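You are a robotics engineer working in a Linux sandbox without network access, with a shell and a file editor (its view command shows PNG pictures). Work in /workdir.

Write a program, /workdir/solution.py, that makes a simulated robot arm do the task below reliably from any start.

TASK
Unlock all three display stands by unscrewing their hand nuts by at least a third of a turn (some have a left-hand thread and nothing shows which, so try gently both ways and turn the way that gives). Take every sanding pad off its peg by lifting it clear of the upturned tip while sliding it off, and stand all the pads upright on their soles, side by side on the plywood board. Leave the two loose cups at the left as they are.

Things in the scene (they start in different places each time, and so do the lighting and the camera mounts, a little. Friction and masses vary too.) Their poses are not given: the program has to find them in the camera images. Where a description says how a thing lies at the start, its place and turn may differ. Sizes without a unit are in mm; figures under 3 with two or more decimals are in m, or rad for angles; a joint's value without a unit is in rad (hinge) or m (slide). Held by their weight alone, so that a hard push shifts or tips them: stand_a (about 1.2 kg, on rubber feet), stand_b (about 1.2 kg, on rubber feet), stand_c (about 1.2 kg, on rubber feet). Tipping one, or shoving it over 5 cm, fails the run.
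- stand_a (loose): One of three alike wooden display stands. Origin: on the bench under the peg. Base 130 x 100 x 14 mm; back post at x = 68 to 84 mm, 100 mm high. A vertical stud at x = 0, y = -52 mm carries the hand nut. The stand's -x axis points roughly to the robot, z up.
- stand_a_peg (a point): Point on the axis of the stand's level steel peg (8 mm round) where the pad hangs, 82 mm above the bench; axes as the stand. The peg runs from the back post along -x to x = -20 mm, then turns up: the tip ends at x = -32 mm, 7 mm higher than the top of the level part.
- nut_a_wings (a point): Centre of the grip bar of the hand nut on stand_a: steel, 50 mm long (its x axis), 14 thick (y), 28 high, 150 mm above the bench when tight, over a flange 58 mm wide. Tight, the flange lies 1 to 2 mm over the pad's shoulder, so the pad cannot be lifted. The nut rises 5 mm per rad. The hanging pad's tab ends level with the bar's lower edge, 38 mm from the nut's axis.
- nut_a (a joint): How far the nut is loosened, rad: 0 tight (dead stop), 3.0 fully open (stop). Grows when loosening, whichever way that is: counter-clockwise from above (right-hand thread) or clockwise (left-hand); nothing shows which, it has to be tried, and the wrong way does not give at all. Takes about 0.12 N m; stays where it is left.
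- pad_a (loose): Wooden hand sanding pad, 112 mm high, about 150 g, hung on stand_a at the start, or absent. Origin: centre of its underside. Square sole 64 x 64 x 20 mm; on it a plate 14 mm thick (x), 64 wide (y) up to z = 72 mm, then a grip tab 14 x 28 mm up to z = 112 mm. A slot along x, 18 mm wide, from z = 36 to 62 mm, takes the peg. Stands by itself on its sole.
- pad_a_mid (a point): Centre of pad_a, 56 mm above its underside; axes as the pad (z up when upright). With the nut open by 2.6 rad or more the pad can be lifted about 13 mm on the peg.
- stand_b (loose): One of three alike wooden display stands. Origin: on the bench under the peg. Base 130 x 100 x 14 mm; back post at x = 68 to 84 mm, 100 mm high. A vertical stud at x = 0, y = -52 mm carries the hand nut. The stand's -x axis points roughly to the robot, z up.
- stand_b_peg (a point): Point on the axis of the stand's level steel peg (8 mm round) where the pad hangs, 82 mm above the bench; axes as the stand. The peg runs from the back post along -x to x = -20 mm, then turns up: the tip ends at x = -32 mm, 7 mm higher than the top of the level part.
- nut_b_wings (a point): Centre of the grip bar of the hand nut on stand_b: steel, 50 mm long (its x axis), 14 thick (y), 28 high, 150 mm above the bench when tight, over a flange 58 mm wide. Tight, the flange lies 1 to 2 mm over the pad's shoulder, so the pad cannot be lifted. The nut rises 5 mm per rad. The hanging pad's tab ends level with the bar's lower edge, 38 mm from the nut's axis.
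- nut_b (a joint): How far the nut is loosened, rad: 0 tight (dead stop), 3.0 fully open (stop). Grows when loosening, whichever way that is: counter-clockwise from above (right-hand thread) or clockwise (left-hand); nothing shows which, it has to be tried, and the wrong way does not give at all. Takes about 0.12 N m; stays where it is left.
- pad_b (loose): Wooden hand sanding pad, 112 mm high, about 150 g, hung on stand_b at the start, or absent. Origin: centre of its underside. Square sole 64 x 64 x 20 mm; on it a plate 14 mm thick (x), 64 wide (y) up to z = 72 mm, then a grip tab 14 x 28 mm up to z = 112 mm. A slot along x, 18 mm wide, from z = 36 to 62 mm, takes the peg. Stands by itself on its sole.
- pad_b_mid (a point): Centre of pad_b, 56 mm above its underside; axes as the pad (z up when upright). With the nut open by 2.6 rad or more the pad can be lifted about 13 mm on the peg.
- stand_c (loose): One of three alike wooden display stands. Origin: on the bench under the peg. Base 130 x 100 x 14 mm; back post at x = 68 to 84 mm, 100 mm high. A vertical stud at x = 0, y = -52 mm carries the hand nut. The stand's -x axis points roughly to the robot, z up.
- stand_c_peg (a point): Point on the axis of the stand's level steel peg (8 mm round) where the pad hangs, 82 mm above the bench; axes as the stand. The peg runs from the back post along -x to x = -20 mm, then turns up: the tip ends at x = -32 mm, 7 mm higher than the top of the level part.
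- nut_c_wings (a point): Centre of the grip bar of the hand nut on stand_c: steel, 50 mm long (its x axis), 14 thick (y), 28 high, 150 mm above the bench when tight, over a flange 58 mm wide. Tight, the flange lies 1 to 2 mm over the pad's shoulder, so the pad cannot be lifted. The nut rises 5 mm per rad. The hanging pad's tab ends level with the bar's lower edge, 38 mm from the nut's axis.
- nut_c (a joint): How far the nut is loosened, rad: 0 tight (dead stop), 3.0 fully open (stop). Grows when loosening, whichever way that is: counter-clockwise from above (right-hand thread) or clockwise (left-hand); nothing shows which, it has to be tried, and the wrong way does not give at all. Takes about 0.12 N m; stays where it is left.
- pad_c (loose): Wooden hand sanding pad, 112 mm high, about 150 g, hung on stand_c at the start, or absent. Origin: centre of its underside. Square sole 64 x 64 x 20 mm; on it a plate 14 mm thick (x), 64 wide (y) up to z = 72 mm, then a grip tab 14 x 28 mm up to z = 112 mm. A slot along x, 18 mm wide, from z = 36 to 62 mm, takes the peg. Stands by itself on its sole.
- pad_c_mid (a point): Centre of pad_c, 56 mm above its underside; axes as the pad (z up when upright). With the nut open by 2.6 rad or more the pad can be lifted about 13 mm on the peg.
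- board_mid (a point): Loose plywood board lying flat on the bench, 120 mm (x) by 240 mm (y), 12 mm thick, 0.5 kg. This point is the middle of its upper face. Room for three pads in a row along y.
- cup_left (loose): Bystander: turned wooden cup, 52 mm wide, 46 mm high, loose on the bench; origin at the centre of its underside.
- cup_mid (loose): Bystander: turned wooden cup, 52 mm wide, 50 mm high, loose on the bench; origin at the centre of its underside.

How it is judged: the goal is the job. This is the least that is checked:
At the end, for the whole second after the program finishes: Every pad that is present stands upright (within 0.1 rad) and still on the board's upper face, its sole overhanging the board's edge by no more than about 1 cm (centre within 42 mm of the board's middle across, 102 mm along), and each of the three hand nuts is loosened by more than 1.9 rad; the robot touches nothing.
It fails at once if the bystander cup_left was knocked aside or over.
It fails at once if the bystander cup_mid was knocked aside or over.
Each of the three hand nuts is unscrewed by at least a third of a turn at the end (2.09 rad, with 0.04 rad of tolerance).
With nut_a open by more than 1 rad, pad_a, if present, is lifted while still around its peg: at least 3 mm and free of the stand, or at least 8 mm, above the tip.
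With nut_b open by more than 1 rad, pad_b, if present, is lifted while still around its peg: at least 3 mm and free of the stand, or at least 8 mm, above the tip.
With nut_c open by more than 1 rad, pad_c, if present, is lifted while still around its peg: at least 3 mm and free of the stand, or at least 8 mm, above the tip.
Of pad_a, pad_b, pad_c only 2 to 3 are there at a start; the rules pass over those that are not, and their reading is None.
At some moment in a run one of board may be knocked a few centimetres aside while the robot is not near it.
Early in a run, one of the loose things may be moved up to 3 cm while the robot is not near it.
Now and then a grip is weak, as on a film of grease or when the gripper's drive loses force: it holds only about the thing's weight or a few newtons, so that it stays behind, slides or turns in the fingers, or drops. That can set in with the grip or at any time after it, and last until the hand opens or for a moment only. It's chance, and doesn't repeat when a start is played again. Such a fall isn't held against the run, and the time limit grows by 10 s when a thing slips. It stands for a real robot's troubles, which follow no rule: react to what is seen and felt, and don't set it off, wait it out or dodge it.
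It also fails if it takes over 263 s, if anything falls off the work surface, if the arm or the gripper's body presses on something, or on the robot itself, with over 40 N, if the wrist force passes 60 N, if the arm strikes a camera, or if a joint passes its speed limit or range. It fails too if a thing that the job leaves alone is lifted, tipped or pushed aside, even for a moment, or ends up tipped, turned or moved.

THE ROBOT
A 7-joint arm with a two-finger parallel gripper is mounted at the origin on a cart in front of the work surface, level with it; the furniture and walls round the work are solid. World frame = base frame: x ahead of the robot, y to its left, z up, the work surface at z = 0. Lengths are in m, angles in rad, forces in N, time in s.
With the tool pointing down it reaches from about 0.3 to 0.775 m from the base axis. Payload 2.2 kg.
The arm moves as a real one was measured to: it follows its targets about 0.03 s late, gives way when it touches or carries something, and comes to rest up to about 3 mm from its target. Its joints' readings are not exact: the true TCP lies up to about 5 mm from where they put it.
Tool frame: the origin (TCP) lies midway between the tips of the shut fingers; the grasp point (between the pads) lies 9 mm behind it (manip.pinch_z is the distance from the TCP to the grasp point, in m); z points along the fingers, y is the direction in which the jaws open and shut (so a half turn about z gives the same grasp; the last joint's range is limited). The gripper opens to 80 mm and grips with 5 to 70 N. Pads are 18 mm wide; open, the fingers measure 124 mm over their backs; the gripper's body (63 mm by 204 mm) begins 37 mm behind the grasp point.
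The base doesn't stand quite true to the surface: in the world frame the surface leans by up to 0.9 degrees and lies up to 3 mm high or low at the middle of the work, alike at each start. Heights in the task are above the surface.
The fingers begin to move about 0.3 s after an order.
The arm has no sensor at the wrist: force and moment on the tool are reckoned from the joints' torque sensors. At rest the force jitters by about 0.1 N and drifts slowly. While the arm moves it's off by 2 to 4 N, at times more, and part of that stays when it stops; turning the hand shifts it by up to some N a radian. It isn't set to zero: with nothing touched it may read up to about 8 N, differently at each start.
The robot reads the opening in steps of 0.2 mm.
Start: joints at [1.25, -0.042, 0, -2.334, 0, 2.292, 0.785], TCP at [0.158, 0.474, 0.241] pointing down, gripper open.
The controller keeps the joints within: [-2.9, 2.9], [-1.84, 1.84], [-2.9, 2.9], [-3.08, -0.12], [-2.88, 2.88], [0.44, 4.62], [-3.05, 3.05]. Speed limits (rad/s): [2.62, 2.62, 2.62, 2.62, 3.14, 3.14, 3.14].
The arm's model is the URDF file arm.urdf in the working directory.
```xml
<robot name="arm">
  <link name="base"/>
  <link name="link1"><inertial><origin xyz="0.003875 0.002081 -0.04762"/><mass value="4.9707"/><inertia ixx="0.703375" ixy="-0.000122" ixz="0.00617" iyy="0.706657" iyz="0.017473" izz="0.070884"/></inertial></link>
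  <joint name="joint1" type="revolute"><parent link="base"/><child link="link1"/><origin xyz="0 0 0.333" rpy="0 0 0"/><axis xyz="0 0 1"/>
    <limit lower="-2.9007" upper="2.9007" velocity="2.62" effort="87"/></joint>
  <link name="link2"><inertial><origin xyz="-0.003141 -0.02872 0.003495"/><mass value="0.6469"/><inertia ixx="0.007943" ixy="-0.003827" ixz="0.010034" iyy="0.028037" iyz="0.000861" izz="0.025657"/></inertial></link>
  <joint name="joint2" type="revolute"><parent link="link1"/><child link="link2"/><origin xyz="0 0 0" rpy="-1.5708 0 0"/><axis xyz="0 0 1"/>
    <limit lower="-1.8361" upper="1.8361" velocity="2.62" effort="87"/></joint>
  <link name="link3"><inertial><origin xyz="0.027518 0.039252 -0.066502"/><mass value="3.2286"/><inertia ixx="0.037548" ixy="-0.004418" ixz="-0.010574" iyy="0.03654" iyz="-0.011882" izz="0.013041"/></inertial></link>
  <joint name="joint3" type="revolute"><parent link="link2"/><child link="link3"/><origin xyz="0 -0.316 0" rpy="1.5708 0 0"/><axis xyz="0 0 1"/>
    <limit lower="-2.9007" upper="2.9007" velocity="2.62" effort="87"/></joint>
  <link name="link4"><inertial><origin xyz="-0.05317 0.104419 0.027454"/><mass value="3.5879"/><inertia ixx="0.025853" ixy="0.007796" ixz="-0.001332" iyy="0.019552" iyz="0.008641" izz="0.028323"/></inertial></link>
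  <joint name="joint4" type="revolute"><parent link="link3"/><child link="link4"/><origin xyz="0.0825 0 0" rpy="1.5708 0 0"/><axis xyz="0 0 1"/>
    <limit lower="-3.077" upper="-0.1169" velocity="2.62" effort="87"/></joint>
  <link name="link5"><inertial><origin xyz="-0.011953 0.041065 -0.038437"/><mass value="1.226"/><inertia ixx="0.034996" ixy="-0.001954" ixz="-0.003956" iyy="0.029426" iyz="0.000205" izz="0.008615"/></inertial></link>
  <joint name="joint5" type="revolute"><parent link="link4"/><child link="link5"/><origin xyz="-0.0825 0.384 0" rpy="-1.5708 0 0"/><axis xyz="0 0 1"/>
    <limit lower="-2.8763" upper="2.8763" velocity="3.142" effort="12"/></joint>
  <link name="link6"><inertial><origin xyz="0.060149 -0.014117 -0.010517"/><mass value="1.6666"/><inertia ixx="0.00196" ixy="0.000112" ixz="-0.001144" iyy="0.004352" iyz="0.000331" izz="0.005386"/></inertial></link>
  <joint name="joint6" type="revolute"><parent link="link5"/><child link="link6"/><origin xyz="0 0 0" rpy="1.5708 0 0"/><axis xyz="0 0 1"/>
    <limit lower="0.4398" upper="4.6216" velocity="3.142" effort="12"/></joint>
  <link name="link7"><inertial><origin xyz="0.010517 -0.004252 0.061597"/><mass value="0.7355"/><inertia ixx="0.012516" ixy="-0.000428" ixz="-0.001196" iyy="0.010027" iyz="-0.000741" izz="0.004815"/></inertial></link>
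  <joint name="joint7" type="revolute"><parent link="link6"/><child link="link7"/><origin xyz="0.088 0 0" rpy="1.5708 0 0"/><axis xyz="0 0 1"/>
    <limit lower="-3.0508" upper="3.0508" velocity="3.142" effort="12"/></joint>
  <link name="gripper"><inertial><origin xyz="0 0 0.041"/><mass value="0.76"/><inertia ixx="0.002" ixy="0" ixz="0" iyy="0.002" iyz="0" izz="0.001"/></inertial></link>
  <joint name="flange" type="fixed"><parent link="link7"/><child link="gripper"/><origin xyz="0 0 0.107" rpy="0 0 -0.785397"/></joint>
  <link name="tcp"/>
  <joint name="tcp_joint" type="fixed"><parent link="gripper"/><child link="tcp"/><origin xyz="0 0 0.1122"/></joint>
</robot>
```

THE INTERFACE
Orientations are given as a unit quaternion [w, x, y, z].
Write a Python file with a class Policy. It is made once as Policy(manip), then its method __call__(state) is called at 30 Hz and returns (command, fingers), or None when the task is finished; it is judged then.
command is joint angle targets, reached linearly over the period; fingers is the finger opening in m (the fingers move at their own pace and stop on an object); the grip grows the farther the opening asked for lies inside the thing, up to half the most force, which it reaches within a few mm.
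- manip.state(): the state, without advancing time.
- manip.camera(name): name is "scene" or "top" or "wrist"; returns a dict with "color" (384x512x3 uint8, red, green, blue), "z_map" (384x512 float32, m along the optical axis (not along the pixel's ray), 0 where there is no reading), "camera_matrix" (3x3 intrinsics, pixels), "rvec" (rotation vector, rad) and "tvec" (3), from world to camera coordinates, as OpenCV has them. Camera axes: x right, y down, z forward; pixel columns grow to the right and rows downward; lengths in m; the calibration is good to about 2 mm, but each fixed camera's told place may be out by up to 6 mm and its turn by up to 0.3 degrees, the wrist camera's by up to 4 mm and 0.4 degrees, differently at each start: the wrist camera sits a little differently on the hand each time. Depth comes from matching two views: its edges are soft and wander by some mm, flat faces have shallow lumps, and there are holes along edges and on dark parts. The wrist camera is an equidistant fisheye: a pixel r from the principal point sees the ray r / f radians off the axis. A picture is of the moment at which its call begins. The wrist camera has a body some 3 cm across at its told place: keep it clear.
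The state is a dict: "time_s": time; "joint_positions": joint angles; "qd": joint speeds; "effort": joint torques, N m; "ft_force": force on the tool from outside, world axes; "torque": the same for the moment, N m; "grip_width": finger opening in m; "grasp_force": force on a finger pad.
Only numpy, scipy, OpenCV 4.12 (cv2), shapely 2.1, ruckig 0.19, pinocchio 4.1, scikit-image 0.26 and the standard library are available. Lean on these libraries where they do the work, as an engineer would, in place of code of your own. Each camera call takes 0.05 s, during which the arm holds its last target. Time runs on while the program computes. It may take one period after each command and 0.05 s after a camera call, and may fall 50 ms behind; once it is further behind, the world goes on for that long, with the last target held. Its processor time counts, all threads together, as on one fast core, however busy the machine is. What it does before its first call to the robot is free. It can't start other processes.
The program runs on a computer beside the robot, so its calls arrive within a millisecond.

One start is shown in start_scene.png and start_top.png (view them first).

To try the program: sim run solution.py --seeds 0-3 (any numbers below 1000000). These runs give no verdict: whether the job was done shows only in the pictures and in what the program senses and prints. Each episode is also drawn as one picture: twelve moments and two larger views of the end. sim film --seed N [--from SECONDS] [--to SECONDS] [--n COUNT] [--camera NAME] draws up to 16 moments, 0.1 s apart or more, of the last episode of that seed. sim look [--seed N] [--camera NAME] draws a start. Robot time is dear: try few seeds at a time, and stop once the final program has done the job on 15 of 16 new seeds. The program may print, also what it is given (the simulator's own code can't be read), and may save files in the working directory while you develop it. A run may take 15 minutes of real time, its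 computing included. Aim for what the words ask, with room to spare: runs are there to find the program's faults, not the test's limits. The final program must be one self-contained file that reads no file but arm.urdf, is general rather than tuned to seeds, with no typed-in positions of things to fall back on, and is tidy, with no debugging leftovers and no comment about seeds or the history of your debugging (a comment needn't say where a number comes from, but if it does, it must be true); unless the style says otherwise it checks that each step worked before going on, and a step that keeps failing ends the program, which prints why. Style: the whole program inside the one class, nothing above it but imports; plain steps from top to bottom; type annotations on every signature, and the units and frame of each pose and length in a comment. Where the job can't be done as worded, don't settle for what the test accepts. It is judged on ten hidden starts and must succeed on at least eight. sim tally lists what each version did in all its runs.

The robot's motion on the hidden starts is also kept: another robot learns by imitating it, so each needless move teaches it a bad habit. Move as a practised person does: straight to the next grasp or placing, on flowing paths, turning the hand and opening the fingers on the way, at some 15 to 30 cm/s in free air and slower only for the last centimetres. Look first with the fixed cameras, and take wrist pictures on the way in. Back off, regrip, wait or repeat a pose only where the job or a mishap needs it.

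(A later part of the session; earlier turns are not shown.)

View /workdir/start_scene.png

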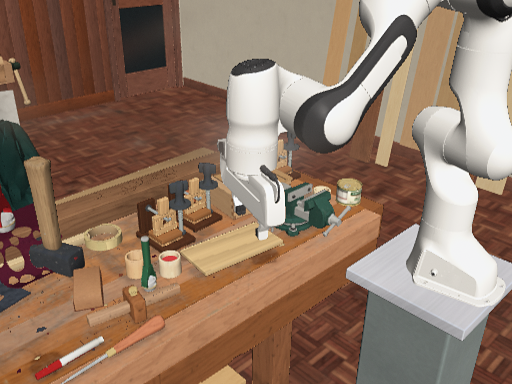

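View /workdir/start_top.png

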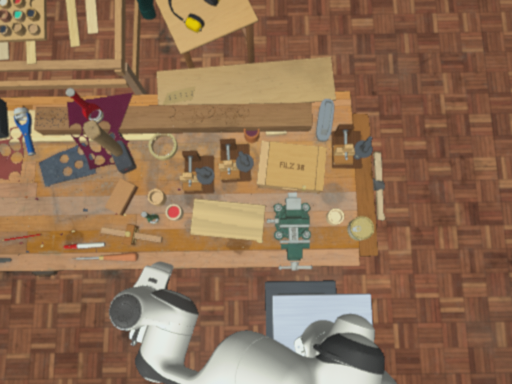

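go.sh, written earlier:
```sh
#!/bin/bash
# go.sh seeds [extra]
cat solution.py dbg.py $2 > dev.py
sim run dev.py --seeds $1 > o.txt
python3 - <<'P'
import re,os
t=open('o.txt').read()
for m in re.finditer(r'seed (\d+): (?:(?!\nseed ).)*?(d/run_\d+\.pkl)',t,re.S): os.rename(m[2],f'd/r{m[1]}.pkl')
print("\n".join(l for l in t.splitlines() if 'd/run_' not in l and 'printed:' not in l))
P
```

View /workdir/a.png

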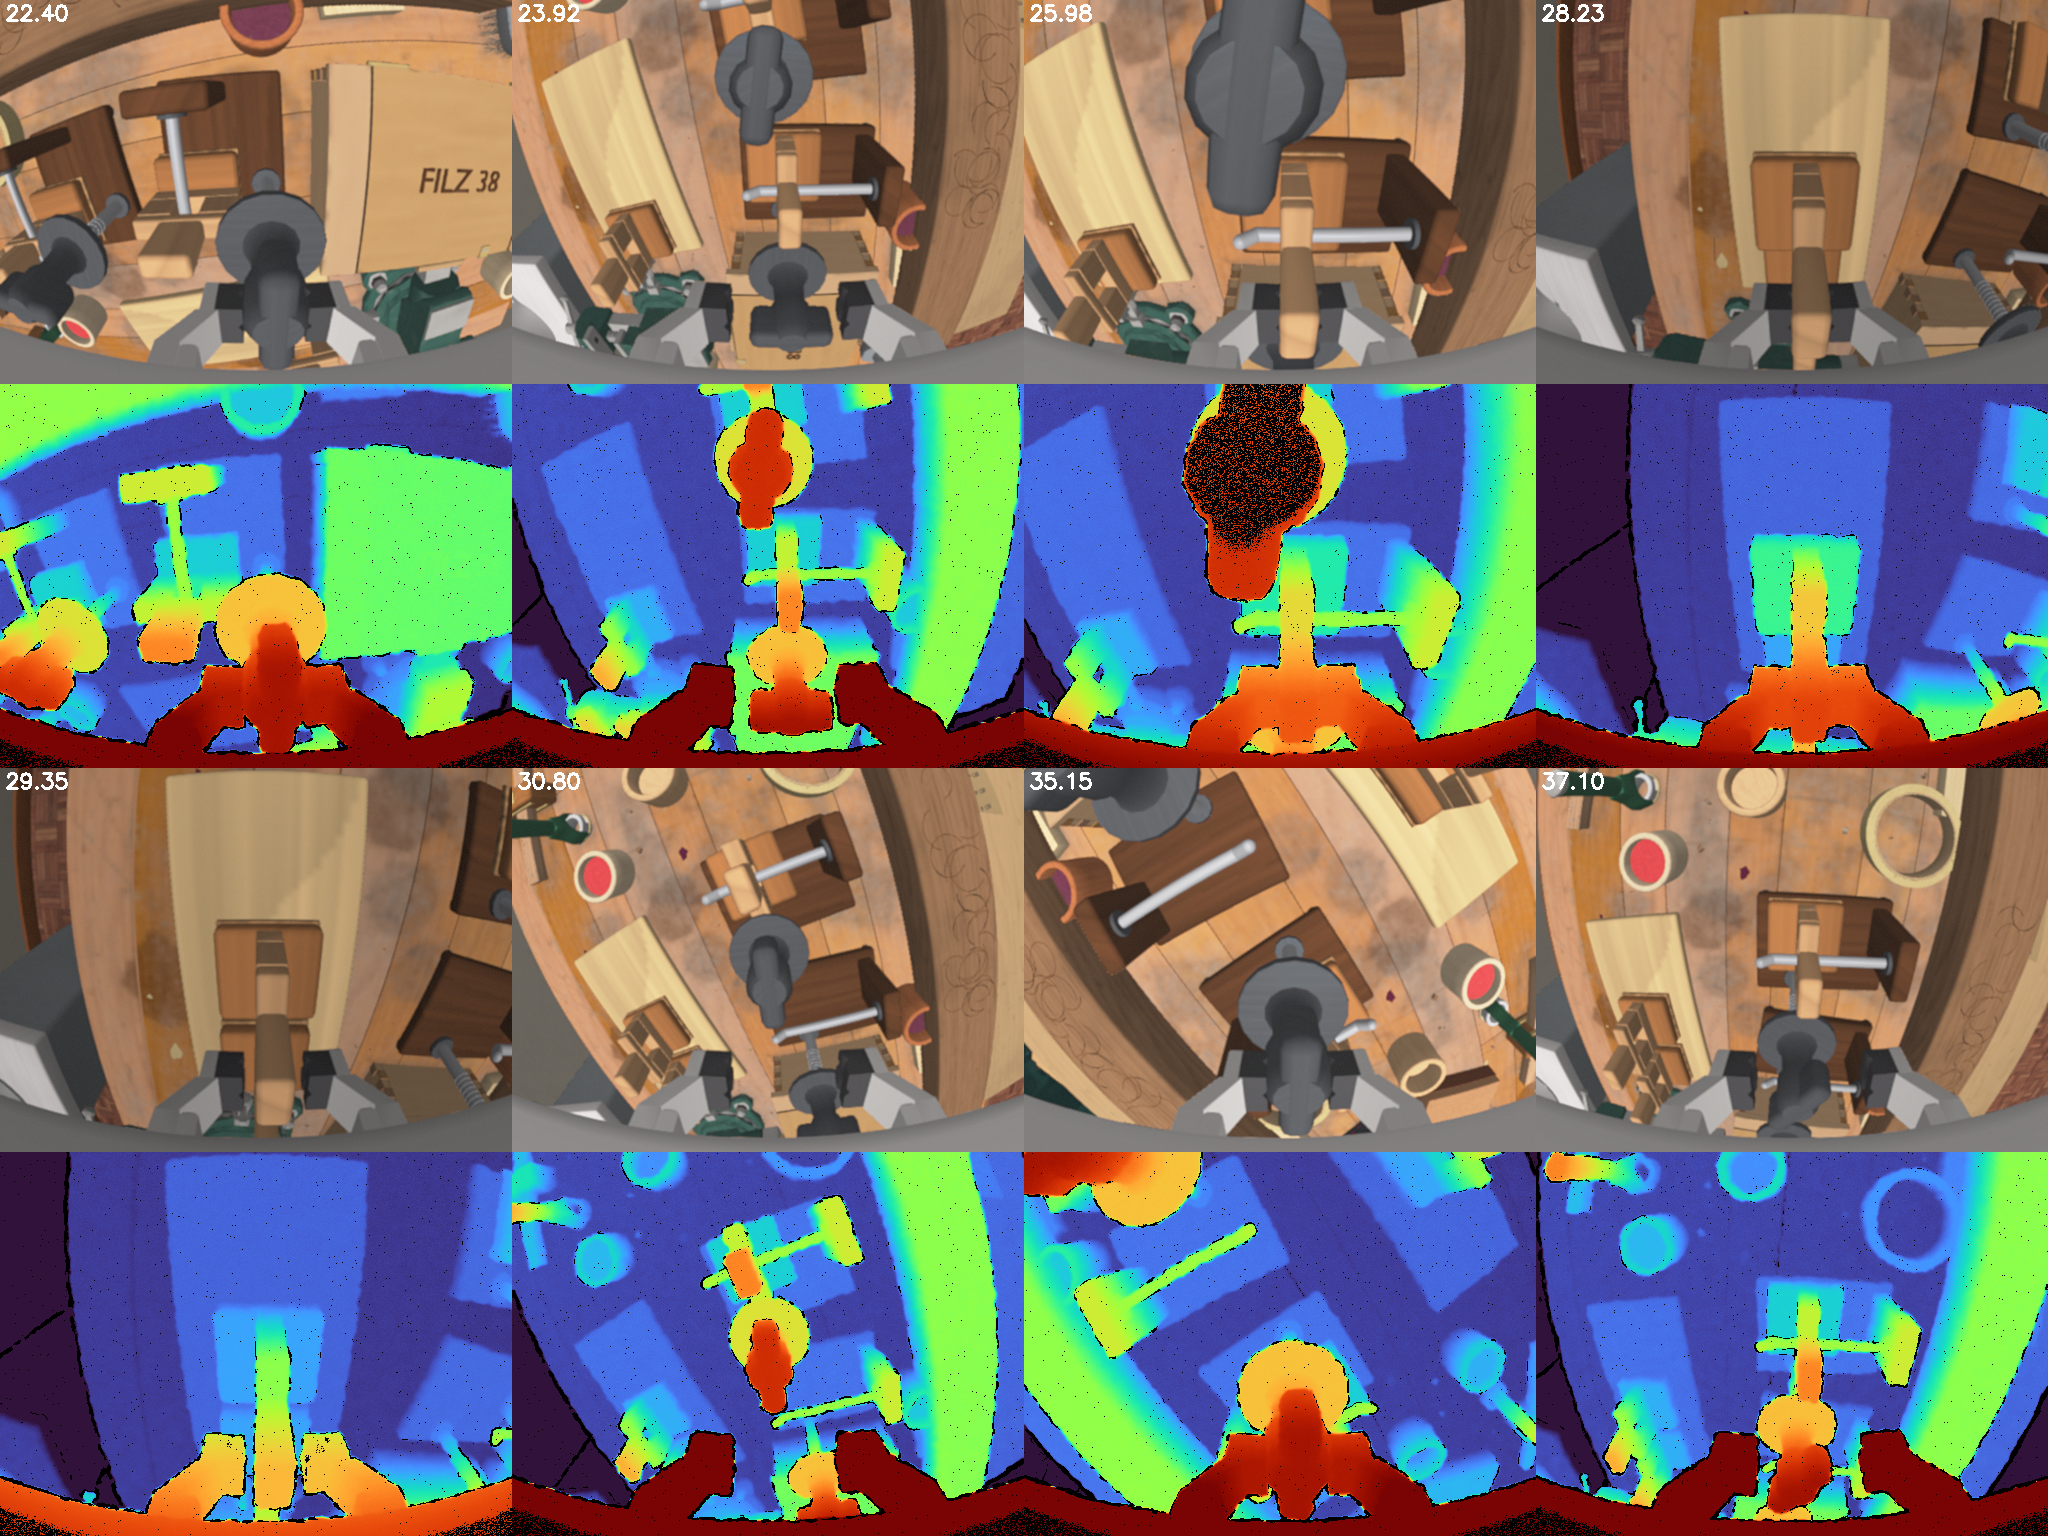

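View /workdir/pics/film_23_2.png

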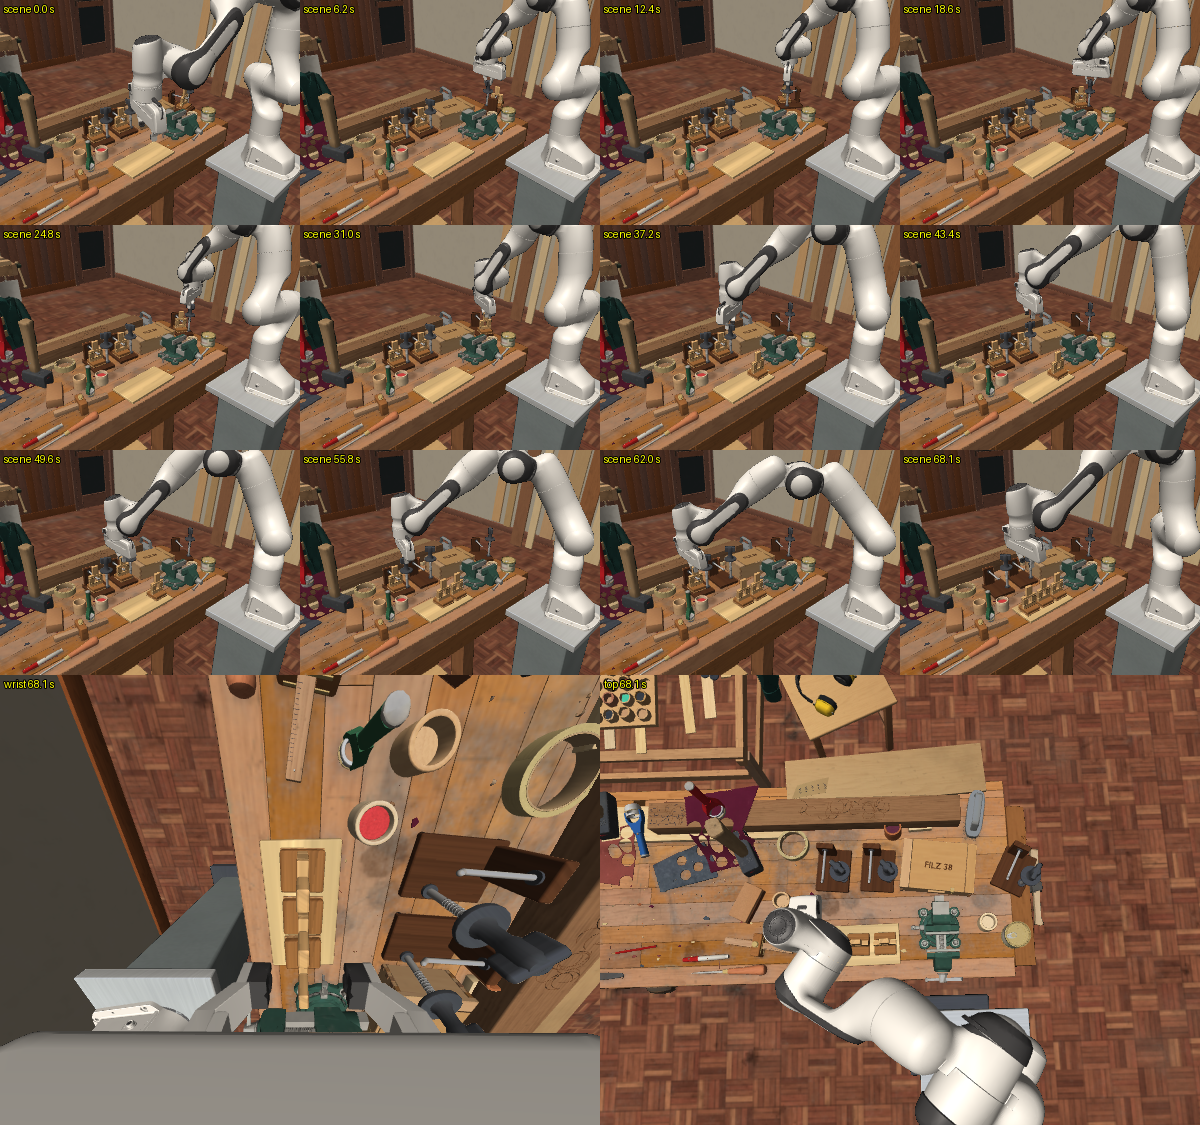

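```bash
cd /workdir; python3 - <<'E'
from ed import *
rep('''                # A tight nut is tried first in the way that leaves the wrist more range.
                start, roomy = self.goal.copy(), 1 if self.joints[6] > 0 else -1
                for way in (way,) if stand.opened > 0.3 else (roomy, -roomy):
                    if (yield from self._turn(start, way, aim - stand.opened)):
                        stand.opened += abs(self.goal[3] - start[3])
                        break
''','''                start = self.goal.copy()
                if stand.opened < 0.3:
                    way = yield from self._find_way(start, -way)
                yield from self._turn(start, way, aim - stand.opened)
                stand.opened += way * (self.goal[3] - start[3])
''')
rep("keep_side=True))\n\n","keep_side=True))\n")
fn('_turn','''
    def _find_way(self, start: np.ndarray, first: int) -> Generator[Any, None, int]:
        """Tries the gripped nut gently both ways from the hand coordinates start.

        Returns the way that gives, with the hand still turning. Unless first names a way, the
        one that leaves the wrist more range is tried first.
        """
        # Bearing down on the nut keeps the stand from skidding round with it.
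        with suppress(self.Mishap):
            yield from self._shift(np.array([0, 0, -0.005]), speed=0.025, blend=0, push=12.0)
        first = first or (1 if self.joints[6] > 0 else -1)
        for way in (first, -first):
            self._start_stroke(np.r_[self.goal[:3], start[3] + way * 0.11, start[4:]], spin=0.3)
            while -way * (self.state["torque"][2] - self.free_torque) < 0.38:  # N m
                if way * (self._setpoint()[3] - start[3]) > 0.08:
                    return way
                yield self._tick()
            yield from self._stop(0)
        raise self.Mishap("the nut gives neither way")

    def _turn(self, start: np.ndarray, way: int, angle: float) -> Generator:
        """Screws the gripped nut up by an angle from the hand coordinates start.

        Stops short at the end of the wrist's range, if the nut does not rise with the hand, or
        if the bar prises the jaws apart.
        """
        wrist = self.joints[6] + self._setpoint()[3] - start[3]  # rad, last joint at start
        angle = min(angle, self.WRIST_RANGE + way * wrist)
        self._start_stroke(np.r_[start[:3], self.goal[3:]], speed=0.05)
        self._start_stroke(start + angle * np.array([0, 0, self.NUT_LEAD, way, 0, 0]), spin=1.7)
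        while self.strokes:
            yield self._tick()
            pull = self._sag() - self.free_sag  # m, world axes
            self.goal[:2] += 0.1 * pull[:2]  # the hand gives way towards the nut's true axis
            if pull[2] < -0.002 or self.state["grip_width"] > 0.017:
                yield from self._stop(3)
''')
rep('''        turn, row, column = np.unravel_index(np.flatnonzero''','''        turn, row, column = np.unravel_index(np.flatnonzero''')
fn('_see_board','''
    def _see_board(self, cloud: np.ndarray) -> None:
        """Finds the rectangle with most board-high and least bench-high area, if it shows."""
        if self.board is None:
            centre, cell, reach, yaws = np.zeros(2), 0.005, 0.7, np.arange(-0.6, 0.61, 0.04)
        else:
            centre, cell, reach = self.board.translation[:2], 0.003, 0.08
            yaws = self._yaw(self.board) + np.arange(-0.3, 0.31, 0.02)
        size = round(2 * (reach + 0.13) / cell)
        middle, corner = (size - 1) / 2, centre - cell * size / 2
        bench = self._bench_z(cloud)
        height = cloud[:, 2] - bench
        level = np.abs(height - 0.012) < 0.005
        like, unlike = cloud[level], cloud[~level if self.board is None else height < 0.006]
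        for stand in self.stands:
            like = like[self._distances(self.STAND[:1], stand.pose, like) > 0.008]
        votes = np.sign(self._count(like, corner, cell, size) - self._count(unlike, corner, cell, size))
        scores = np.array([cv2.blur(cv2.warpAffine(
            votes, cv2.getRotationMatrix2D((middle, middle), -np.degrees(yaw), 1), (size, size)),
            (round(0.24 / cell) | 1, round(0.12 / cell) | 1)) for yaw in yaws])
        scores[:, np.hypot(*np.indices((size, size)) - middle) * cell > reach] = 0
        if scores.max() < 0.2:
            return
        turn, row, column = np.nonzero(scores > scores.max() - 0.004)
        spot = np.mean((row - middle + 1j * (column - middle)) * np.exp(1j * yaws[turn])) * cell
        centre = centre + [spot.real, spot.imag]
        z = bench[np.argmin(np.abs(cloud[:, :2] - centre).sum(axis=1))] + 0.012
        self.board = self._pose(np.r_[centre, z], yaws[turn].mean())
''')
rep('''        self._see_board(cloud)
        raised =''','''        self._see_board(cloud)
        if self.board is None:
            raise RuntimeError("the board is not in view")
        raised =''')
rep('''        if (self._tool() * self.held).translation[2] - pad.translation[2] < 0.008:
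            yield from self._shift(np.array([0, 0, -0.003]), speed=0.06, blend=0)
            raise self.Mishap("the pad stayed behind on its peg")
''','''        lifted = (self._tool() * self.held).translation[2] - pad.translation[2]  # m
        if lifted < 0.006:
            raise self.Mishap("the pad stayed behind on its peg")
        if lifted < lift - 0.0025:
            yield from self._shift(np.array([0, 0, lift - lifted - 0.001]), speed=0.06, blend=0.002)
''')
s=open('dbg.py').read();i=s.index('    def _turn(');j=s.index('    def _survey')
open('dbg.py','w').write(s[:i]+'''    def _find_way(s,start,f):
        k=len(s.log);F=s.state['ft_force'][2];first=f or (1 if s.joints[6]>0 else -1);r=yield from super()._find_way(start,f)
        L=s.log[k:]+[(s.state,s._setpoint())];T=np.array([-r*(l[0]['torque'][2]-s.free_torque) for l in L]);A=np.array([r*(l[1][3]-start[3]) for l in L])
        s.say('way',r,'first' if r==first else 'second','wrong angle',A.min().round(3),'T right',T.max().round(2),'T wrong',T.min().round(2),'press',round((start[2]-s.goal[2])*1000,1),round(s.state['ft_force'][2]-F,1));return r
    def _turn(s,start,way,angle):
        P=[]
        for c in super()._turn(start,way,angle):
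            yield c;P.append((s._sag()-s.free_sag)[2]*1000)
        d=(s.goal-start);e=(d[0]+1j*d[1])/(np.exp(1j*s.goal[3])-np.exp(1j*start[3]))*1000
        s.say('turn',round(d[3],2),'min pull',round(min(P),2),'tool err',np.round(e,1))
'''+s[j:])
E
./go.sh 0-3; for i in 0 1 2 3; do python3 lg.py $i | grep -E 'way|turn|opening [^0]|cpu|board w'; done; python3 lg.py 1 3.4 5.6 1|cut -c1-130
```

```text
seed 0: ran (45.63 s, 0.12 s of it while the program computed)
  peaks (forces smoothed over 0.04 s; joint_speed as a share of its limit): {'wrist_N': 12.3, 'joint_speed': 0.69}
    Done: three nuts open, 3 pads upright on the board.
seed 1: ran (46.63 s, 0.07 s of it while the program computed)
  peaks (forces smoothed over 0.04 s; joint_speed as a share of its limit): {'wrist_N': 13.12, 'joint_speed': 0.74}
    Done: three nuts open, 2 pads upright on the board.
seed 2: ran (41.11 s, 0.07 s of it while the program computed)
  peaks (forces smoothed over 0.04 s; joint_speed as a share of its limit): {'wrist_N': 13.15, 'joint_speed': 0.64}
    Trying again at 38.8 s: the hand met resistance.
    Giving up: lost.
seed 3: ran (49.77 s, 0.07 s of it while the program computed)
  peaks (forces smoothed over 0.04 s; joint_speed as a share of its limit): {'wrist_N': 12.07, 'joint_speed': 0.79}
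    Done: three nuts open, 2 pads upright on the board.
seed 0 drawn, picture: /workdir/pics/film_27_0.png
seed 1 drawn, picture: /workdir/pics/film_27_1.png
seed 2 drawn, picture: /workdir/pics/film_27_2.png
seed 3 drawn, picture: /workdir/pics/film_27_3.png
4 run
  0.00 cpu 0.189 unscrew/move/follow
  5.60 way -1 second wrong angle -0.034 T right 0.21 T wrong -0.39 press 5.0 11.9
  7.57 turn -2.72 min pull -0.07 tool err (1+0.4j)
  8.00 opening 2.72 seen 2.55 nut [ 518.8105 -129.2115  175.2946]
 15.87 board wrist [390.5 305.   11.1] rpy[ 0.    -0.     0.116]
 20.68 way -1 first wrong angle -0.0 T right 0.25 T wrong -0.03 press 5.0 10.8
 22.72 turn -2.8 min pull -0.12 tool err (1.5+0.6j)
 23.15 opening 2.8 seen 2.65 nut [559.264  240.4139 177.2054]
 28.98 board wrist [389.3 302.4  11.4] rpy[ 0.    -0.     0.123]
 33.97 way 1 first wrong angle 0.0 T right 0.21 T wrong 0.11 press 5.0 11.8
 36.00 turn 2.8 min pull 0.04 tool err (0.7+0.1j)
 36.43 opening 2.8 seen 2.64 nut [558.7664 376.7592 177.6421]
 42.17 board wrist [390.8 302.5  11.5] rpy[ 0.    -0.     0.133]
  0.00 cpu 0.196 unscrew/move/follow
  4.70 way -1 second wrong angle -0.034 T right 0.18 T wrong -0.47 press 5.0 12.5
  5.93 turn -1.42 min pull -0.13 tool err (0.6-0.2j)
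  6.37 opening 1.42 seen 1.4 nut [558.7824 245.648  170.236 ]
  8.62 opening 1.42 seen 1.45 nut [557.8069 247.4392 170.4979]
 11.10 turn -1.08 min pull -0.25 tool err (0.3+0.1j)
 11.53 opening 2.5 seen 2.49 nut [557.9689 247.3768 175.7064]
 16.13 way 1 second wrong angle -0.034 T right 0.24 T wrong -0.46 press 5.0 13.7
 18.03 turn 2.56 min pull 0.3 tool err -0.1j
 18.47 opening 2.56 seen 2.57 nut [ 508.563  -130.5087  174.5538]
 25.80 board wrist [370.  306.2   9.7] rpy[ 0.     0.    -0.045]
 30.85 way -1 second wrong angle -0.044 T right 0.28 T wrong -0.51 press 5.0 11.1
 32.52 turn -2.18 min pull -0.13 tool err (0.4+0.3j)
 32.95 opening 2.18 seen 2.16 nut [536.659  371.6165 174.2767]
 35.20 opening 2.18 seen 2.2 nut [535.9196 372.8577 174.4397]
 37.42 turn -0.62 min pull -0.22 tool err (0.9+0.2j)
 37.85 opening 2.8 seen 2.79 nut [536.1966 372.8107 177.4192]
 42.95 board wrist [347.8 276.   10.1] rpy[ 0.     0.    -0.038]
  0.00 cpu 0.19 unscrew/move/follow
  5.97 way -1 second wrong angle -0.074 T right 0.15 T wrong -0.39 press 5.0 11.0
  7.74 turn -2.32 min pull 0.18 tool err (-0.3-0j)
  8.18 opening 2.32 seen 2.38 nut [ 522.3369 -155.87    173.3702]
 10.43 opening 2.32 seen 2.4 nut [ 524.0353 -155.0418  173.4547]
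 12.57 turn -0.48 min pull -0.25 tool err (0.6-0.2j)
 13.01 opening 2.8 seen 2.89 nut [ 524.0567 -155.1995  175.9088]
 20.31 board wrist [314.8 348.6   8.9] rpy[ 0.    -0.     0.052]
 25.86 way -1 second wrong angle -0.044 T right 0.17 T wrong -0.57 press 5.0 9.2
 27.52 turn -2.19 min pull -0.11 tool err (0.9-0j)
 27.96 opening 2.19 seen 2.19 nut [539.3647 240.1117 174.0294]
 30.21 opening 2.19 seen 2.2 nut [538.5283 241.5631 174.1045]
 32.42 turn -0.61 min pull -0.19 tool err (0.6+0.1j)
 32.86 opening 2.8 seen 2.8 nut [538.6991 241.4922 177.1144]
 38.49 board wrist [315.4 348.4   9.2] rpy[ 0.    -0.     0.054]
  0.00 cpu 0.205 unscrew/move/follow
  5.37 way -1 first wrong angle -0.0 T right 0.23 T wrong -0.01 press 5.0 9.1
  5.93 turn -0.62 min pull -2.26 tool err (-0.4+0.7j)
  9.23 way 1 first wrong angle 0.0 T right 0.19 T wrong -0.08 press 5.0 12.7
 11.10 turn 2.5 min pull -0.35 tool err (-0.8+1.1j)
 11.53 opening 2.5 seen 2.33 nut [ 530.7463 -144.1706  173.6488]
 16.43 way -1 second wrong angle -0.034 T right 0.21 T wrong -0.5 press 5.0 13.7
 17.63 turn -1.4 min pull -0.14 tool err (1.2+0j)
 18.07 opening 1.4 seen 1.32 nut [533.3884 238.1227 169.8953]
 20.32 opening 1.4 seen 1.4 nut [532.0861 241.2337 170.296 ]
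 22.97 turn -1.4 min pull -0.21 tool err (1.1+0.3j)
 23.40 opening 2.8 seen 2.74 nut [532.6609 240.7615 176.9955]
 28.63 board wrist [353.8 306.8   9.7] rpy[ 0.   -0.    0.07]
 34.08 way -1 second wrong angle -0.044 T right 0.23 T wrong -0.52 press 5.0 10.0
 35.72 turn -2.1 min pull -0.13 tool err (0.7+0.4j)
 36.15 opening 2.1 seen 2.05 nut [522.1737 370.9099 173.718 ]
 38.40 opening 2.1 seen 2.12 nut [521.0207 372.5467 174.073 ]
 40.65 turn -0.7 min pull -0.25 tool err (1.1+0.3j)
 41.08 opening 2.8 seen 2.76 nut [521.4062 372.5076 177.2534]
 46.15 board wrist [325.4 304.   10.1] rpy[ 0.    -0.     0.083]
3.40 [559. 246. 143.] yaw-0.366 -0.001 e [-0.1 -0.2 -1.2] F [-8.7 -0.1 -0.6] Tz-0.46 e7-0.34 w19.7 g0 unscrew/grasp
3.43 [559. 246. 143.] yaw-0.366 -0.001 e [-0.1 -0.2 -1.2] F [-8.8 -0.1 -0.8] Tz-0.46 e7-0.32 w16.2 g0 unscrew/grasp
3.47 [559. 246. 143.] yaw-0.366 -0.001 e [-0.1 -0.1 -1.1] F [-7.2  1.6 -2.4] Tz-0.63 e7-0.39 w13.8 g35 unscrew/grasp
3.50 [559. 246. 143.] yaw-0.366 -0.002 e [-0.1  0.  -1.1] F [-7.4  0.1 -2.9] Tz-0.57 e7-0.51 w13.8 g35 unscrew/grasp
3.53 [559. 246. 143.] yaw-0.366 -0.002 e [-0.1 -0.  -1.1] F [-7.5  0.7 -3. ] Tz-0.54 e7-0.46 w13.8 g35 unscrew/grasp
3.57 [559. 246. 143.] yaw-0.366 -0.002 e [-0.  -0.1 -1.1] F [-7.5  0.9 -3.3] Tz-0.54 e7-0.46 w13.8 g35 unscrew/grasp
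3.60 [559. 246. 143.] yaw-0.366 -0.002 e [-0.1 -0.  -1.1] F [-7.3  0.7 -3.3] Tz-0.53 e7-0.44 w13.8 g35 unscrew/find_way/find_way/s
3.63 [559. 246. 143.] yaw-0.366 -0.002 e [-0.1 -0.  -0.8] F [-7.2  0.7 -3. ] Tz-0.53 e7-0.43 w13.8 g35 unscrew/find_way/find_way/s
3.67 [559. 246. 142.] yaw-0.366 -0.002 e [-0.1 -0.  -0.3] F [-7.4  0.9 -2.1] Tz-0.54 e7-0.41 w13.8 g35 unscrew/find_way/find_way/s
3.70 [559. 246. 142.] yaw-0.366 -0.002 e [-0.1 -0.   0.5] F [-7.6  0.6 -0.9] Tz-0.53 e7-0.43 w13.8 g35 unscrew/find_way/find_way/s
3.73 [559. 246. 141.] yaw-0.366 -0.002 e [-0.1 -0.   1.1] F [-8.1  0.4  0.5] Tz-0.53 e7-0.43 w13.8 g35 unscrew/find_way/find_way/s
3.77 [559. 246. 140.] yaw-0.366 -0.002 e [-0.  -0.   1.7] F [-8.5  0.5  1.4] Tz-0.53 e7-0.43 w13.8 g35 unscrew/find_way/find_way/s
3.80 [559. 246. 140.] yaw-0.366 -0.002 e [-0.  -0.   2.2] F [-8.5  0.4  2.4] Tz-0.51 e7-0.43 w13.8 g35 unscrew/find_way/find_way/s
3.83 [559. 246. 139.] yaw-0.366 -0.002 e [-0.  -0.   2.7] F [-8.9  0.3  3.2] Tz-0.53 e7-0.44 w13.8 g35 unscrew/find_way/find_way/s
3.87 [559. 246. 139.] yaw-0.366 -0.002 e [-0. -0.  3.] F [-9.1  0.3  3.9] Tz-0.52 e7-0.43 w13.8 g35 unscrew/find_way/find_way/shif
3.90 [559. 246. 139.] yaw-0.366 -0.002 e [-0.  -0.   3.3] F [-9.4  0.2  4.7] Tz-0.52 e7-0.45 w13.8 g35 unscrew/find_way/find_way/s
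3.93 [559. 246. 138.] yaw-0.366 -0.002 e [-0.  -0.   3.5] F [-9.4  0.2  5.1] Tz-0.50 e7-0.40 w13.8 g35 unscrew/find_way/find_way/s
3.97 [559. 246. 138.] yaw-0.366 -0.002 e [-0.  -0.   3.6] F [-9.2  0.   5.2] Tz-0.52 e7-0.41 w13.8 g35 unscrew/find_way/find_way/s
4.00 [559. 246. 138.] yaw-0.366 -0.002 e [-0.  -0.   3.6] F [-9.4  0.2  5.3] Tz-0.51 e7-0.44 w13.8 g35 unscrew/find_way/find_way/s
4.03 [559. 246. 138.] yaw-0.366 -0.002 e [-0.  -0.1  3.6] F [-9.4 -0.2  5.3] Tz-0.51 e7-0.41 w13.8 g35 unscrew/find_way/find_way/s
4.07 [559. 246. 138.] yaw-0.365 -0.003 e [-0.  -0.1  3.6] F [-9.3  0.2  5.4] Tz-0.52 e7-0.47 w13.8 g35 unscrew/find_way/find_way
4.10 [559. 246. 138.] yaw-0.364 -0.004 e [-0.  -0.   3.6] F [-9.6  0.1  5.1] Tz-0.52 e7-0.58 w13.8 g35 unscrew/find_way/find_way
4.13 [559. 246. 138.] yaw-0.359 -0.008 e [-0.  -0.   3.6] F [-9.3 -0.2  5.1] Tz-0.58 e7-0.81 w13.8 g35 unscrew/find_way/find_way
4.17 [559. 246. 138.] yaw-0.351 -0.010 e [-0.   0.   3.6] F [-9.4 -0.1  5.1] Tz-0.65 e7-0.82 w13.8 g35 unscrew/find_way/find_way
4.20 [559. 246. 138.] yaw-0.342 -0.012 e [-0.   0.   3.6] F [-9.1 -0.8  5.2] Tz-0.77 e7-0.89 w13.8 g35 unscrew/find_way/find_way
4.23 [559. 246. 138.] yaw-0.332 -0.013 e [0.  0.  3.6] F [-9.1 -0.9  5. ] Tz-0.87 e7-0.94 w13.8 g35 unscrew/find_way/find_way
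4.27 [559. 246. 138.] yaw-0.332 -0.007 e [ 0.  -0.   3.6] F [-9.5 -0.1  5.1] Tz-0.89 e7-0.78 w14.0 g35 unscrew/find_way/find_way
4.30 [559. 246. 138.] yaw-0.333 -0.005 e [ 0.1 -0.1  3.6] F [-10.    0.7   5.2] Tz-0.92 e7-0.78 w14.0 g35 unscrew/find_way/find_wa
4.33 [559. 246. 138.] yaw-0.338 -0.002 e [ 0.1 -0.1  3.6] F [-10.    0.6   5.1] Tz-0.90 e7-0.69 w13.8 g35 unscrew/find_way/find_wa
4.37 [559. 246. 138.] yaw-0.346 +0.000 e [ 0.1 -0.1  3.6] F [-10.4   0.5   5. ] Tz-0.83 e7-0.67 w13.8 g35 unscrew/find_way/find_wa
4.40 [559. 246. 138.] yaw-0.356 +0.002 e [ 0.1 -0.1  3.6] F [-10.6   0.2   5.2] Tz-0.70 e7-0.63 w13.8 g35 unscrew/find_way/find_wa
4.43 [559. 246. 138.] yaw-0.366 +0.003 e [ 0.1 -0.1  3.6] F [-10.9  -0.2   5.5] Tz-0.62 e7-0.55 w13.8 g35 unscrew/find_way/find_wa
4.47 [559. 246. 138.] yaw-0.376 +0.005 e [ 0.1 -0.1  3.6] F [-11.4  -0.7   6.4] Tz-0.50 e7-0.43 w13.8 g35 unscrew/find_way/find_wa
4.50 [559. 246. 138.] yaw-0.386 +0.006 e [ 0.1 -0.1  3.6] F [-11.3  -1.2   7.5] Tz-0.37 e7-0.30 w13.8 g35 unscrew/find_way/find_wa
4.53 [559. 246. 138.] yaw-0.396 +0.008 e [ 0.1 -0.1  3.6] F [-12.   -1.3   7.9] Tz-0.31 e7-0.17 w13.8 g35 unscrew/find_way/find_wa
4.57 [559. 246. 138.] yaw-0.406 +0.008 e [ 0.1 -0.   3.7] F [-11.8  -1.2   7.7] Tz-0.27 e7-0.16 w13.8 g35 unscrew/find_way/find_wa
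4.60 [559. 246. 138.] yaw-0.416 +0.008 e [ 0.1 -0.   3.7] F [-12.4  -1.6   8.6] Tz-0.31 e7-0.22 w13.8 g35 unscrew/find_way/find_wa
4.63 [559. 246. 138.] yaw-0.426 +0.008 e [ 0.1 -0.   3.7] F [-12.7  -1.7   9. ] Tz-0.33 e7-0.26 w13.8 g35 unscrew/find_way/find_wa
4.67 [559. 246. 138.] yaw-0.436 +0.008 e [ 0.1 -0.1  3.8] F [-12.9  -1.5   9.1] Tz-0.32 e7-0.24 w13.8 g35 unscrew/find_way/find_wa
4.70 [559. 246. 138.] yaw-0.446 +0.008 e [ 0.1 -0.1  3.8] F [-13.1  -1.6   9.1] Tz-0.33 e7-0.23 w13.8 g35 unscrew/find_way/find_wa
4.73 [559. 246. 138.] yaw-0.456 +0.008 e [ 0.1 -0.1  3.9] F [-12.8  -1.3   9.1] Tz-0.30 e7-0.21 w13.8 g35 unscrew/turn
4.77 [559. 246. 139.] yaw-0.467 +0.009 e [ 0.1 -0.1  3.6] F [-12.8  -0.7   9.3] Tz-0.29 e7-0.20 w13.8 g35 unscrew/turn
4.80 [559. 246. 139.] yaw-0.478 +0.009 e [ 0.  -0.1  3.1] F [-11.9  -0.4   8.3] Tz-0.27 e7-0.16 w13.8 g35 unscrew/turn
4.83 [559. 246. 140.] yaw-0.490 +0.009 e [ 0.  -0.2  2.2] F [-11.5  -0.5   7.2] Tz-0.27 e7-0.18 w13.8 g35 unscrew/turn
4.87 [559. 246. 141.] yaw-0.506 +0.011 e [-0.  -0.2  1.3] F [-10.8  -0.8   5.8] Tz-0.30 e7-0.18 w13.8 g35 unscrew/turn
4.90 [559. 246. 142.] yaw-0.528 +0.015 e [-0.  -0.2  0.6] F [-11.   -0.2   4.7] Tz-0.30 e7-0.14 w13.8 g35 unscrew/turn
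4.93 [559. 246. 143.] yaw-0.556 +0.019 e [-0.  -0.2 -0. ] F [-11.   -0.3   2.9] Tz-0.35 e7-0.21 w13.8 g35 unscrew/turn
4.97 [559. 246. 143.] yaw-0.591 +0.022 e [-0.1 -0.3 -0.5] F [-10.3  -0.9   1.6] Tz-0.35 e7-0.24 w13.8 g35 unscrew/turn
5.00 [559. 246. 144.] yaw-0.633 +0.025 e [-0.1 -0.3 -0.8] F [-11.   -0.6   1.5] Tz-0.41 e7-0.36 w13.8 g35 unscrew/turn
5.03 [559. 246. 144.] yaw-0.681 +0.028 e [-0.1 -0.4 -0.9] F [-10.1   0.5   2. ] Tz-0.33 e7-0.34 w13.8 g35 unscrew/turn
5.07 [559. 246. 145.] yaw-0.733 +0.030 e [-0.1 -0.4 -1. ] F [-10.6   0.8   1.2] Tz-0.35 e7-0.42 w13.8 g35 unscrew/turn
5.10 [559. 246. 145.] yaw-0.787 +0.031 e [-0.2 -0.4 -1. ] F [-10.    1.9   1.6] Tz-0.28 e7-0.40 w13.8 g35 unscrew/turn
5.13 [559. 246. 145.] yaw-0.844 +0.032 e [-0.2 -0.4 -1. ] F [-9.8  2.1  2.2] Tz-0.30 e7-0.48 w13.8 g35 unscrew/turn
5.17 [559. 246. 146.] yaw-0.901 +0.031 e [-0.3 -0.4 -1.1] F [-10.6   2.9   2.5] Tz-0.33 e7-0.53 w13.8 g35 unscrew/turn
5.20 [559. 246. 146.] yaw-0.957 +0.031 e [-0.3 -0.4 -1.1] F [-10.4   2.8   1.9] Tz-0.34 e7-0.54 w13.8 g35 unscrew/turn
5.23 [559. 246. 146.] yaw-1.014 +0.031 e [-0.3 -0.4 -1.1] F [-10.7   4.2   1.7] Tz-0.34 e7-0.53 w13.8 g35 unscrew/turn
5.27 [559. 246. 146.] yaw-1.071 +0.031 e [-0.3 -0.4 -1.1] F [-11.2   3.9   1. ] Tz-0.40 e7-0.62 w13.8 g35 unscrew/turn
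5.30 [559. 246. 147.] yaw-1.127 +0.031 e [-0.4 -0.4 -1.1] F [-11.7   3.2   1.3] Tz-0.48 e7-0.67 w13.8 g35 unscrew/turn
5.33 [559. 246. 147.] yaw-1.184 +0.031 e [-0.4 -0.4 -1.1] F [-11.7   4.1   1.1] Tz-0.47 e7-0.67 w13.8 g35 unscrew/turn
5.37 [559. 246. 147.] yaw-1.241 +0.031 e [-0.4 -0.4 -1.2] F [-11.6   3.7   1.8] Tz-0.49 e7-0.70 w13.8 g35 unscrew/turn
5.40 [559. 246. 148.] yaw-1.297 +0.031 e [-0.4 -0.4 -1.2] F [-11.1   3.1   2.1] Tz-0.45 e7-0.65 w13.8 g35 unscrew/turn
5.43 [559. 246. 148.] yaw-1.354 +0.031 e [-0.4 -0.4 -1.2] F [-12.    2.5   1.2] Tz-0.55 e7-0.75 w13.8 g35 unscrew/turn
5.47 [559. 246. 148.] yaw-1.411 +0.031 e [-0.5 -0.4 -1.2] F [-11.8   3.3   1.3] Tz-0.54 e7-0.74 w13.8 g35 unscrew/turn
5.50 [559. 246. 149.] yaw-1.467 +0.031 e [-0.5 -0.4 -1.3] F [-11.7   3.6   0.5] Tz-0.54 e7-0.74 w13.8 g35 unscrew/turn
5.53 [559. 246. 149.] yaw-1.522 +0.030 e [-0.5 -0.4 -1.3] F [-10.5   5.1   0.7] Tz-0.50 e7-0.73 w13.8 g35 unscrew/turn
5.57 [559. 246. 149.] yaw-1.574 +0.028 e [-0.5 -0.3 -1.3] F [-10.5   4.9   0.6] Tz-0.53 e7-0.77 w13.8 g35 unscrew/turn
5.60 [559. 245. 149.] yaw-1.622 +0.025 e [-0.6 -0.3 -1.3] F [-12.6   5.4   0.2] Tz-0.73 e7-0.95 w13.8 g35 unscrew/turn
```

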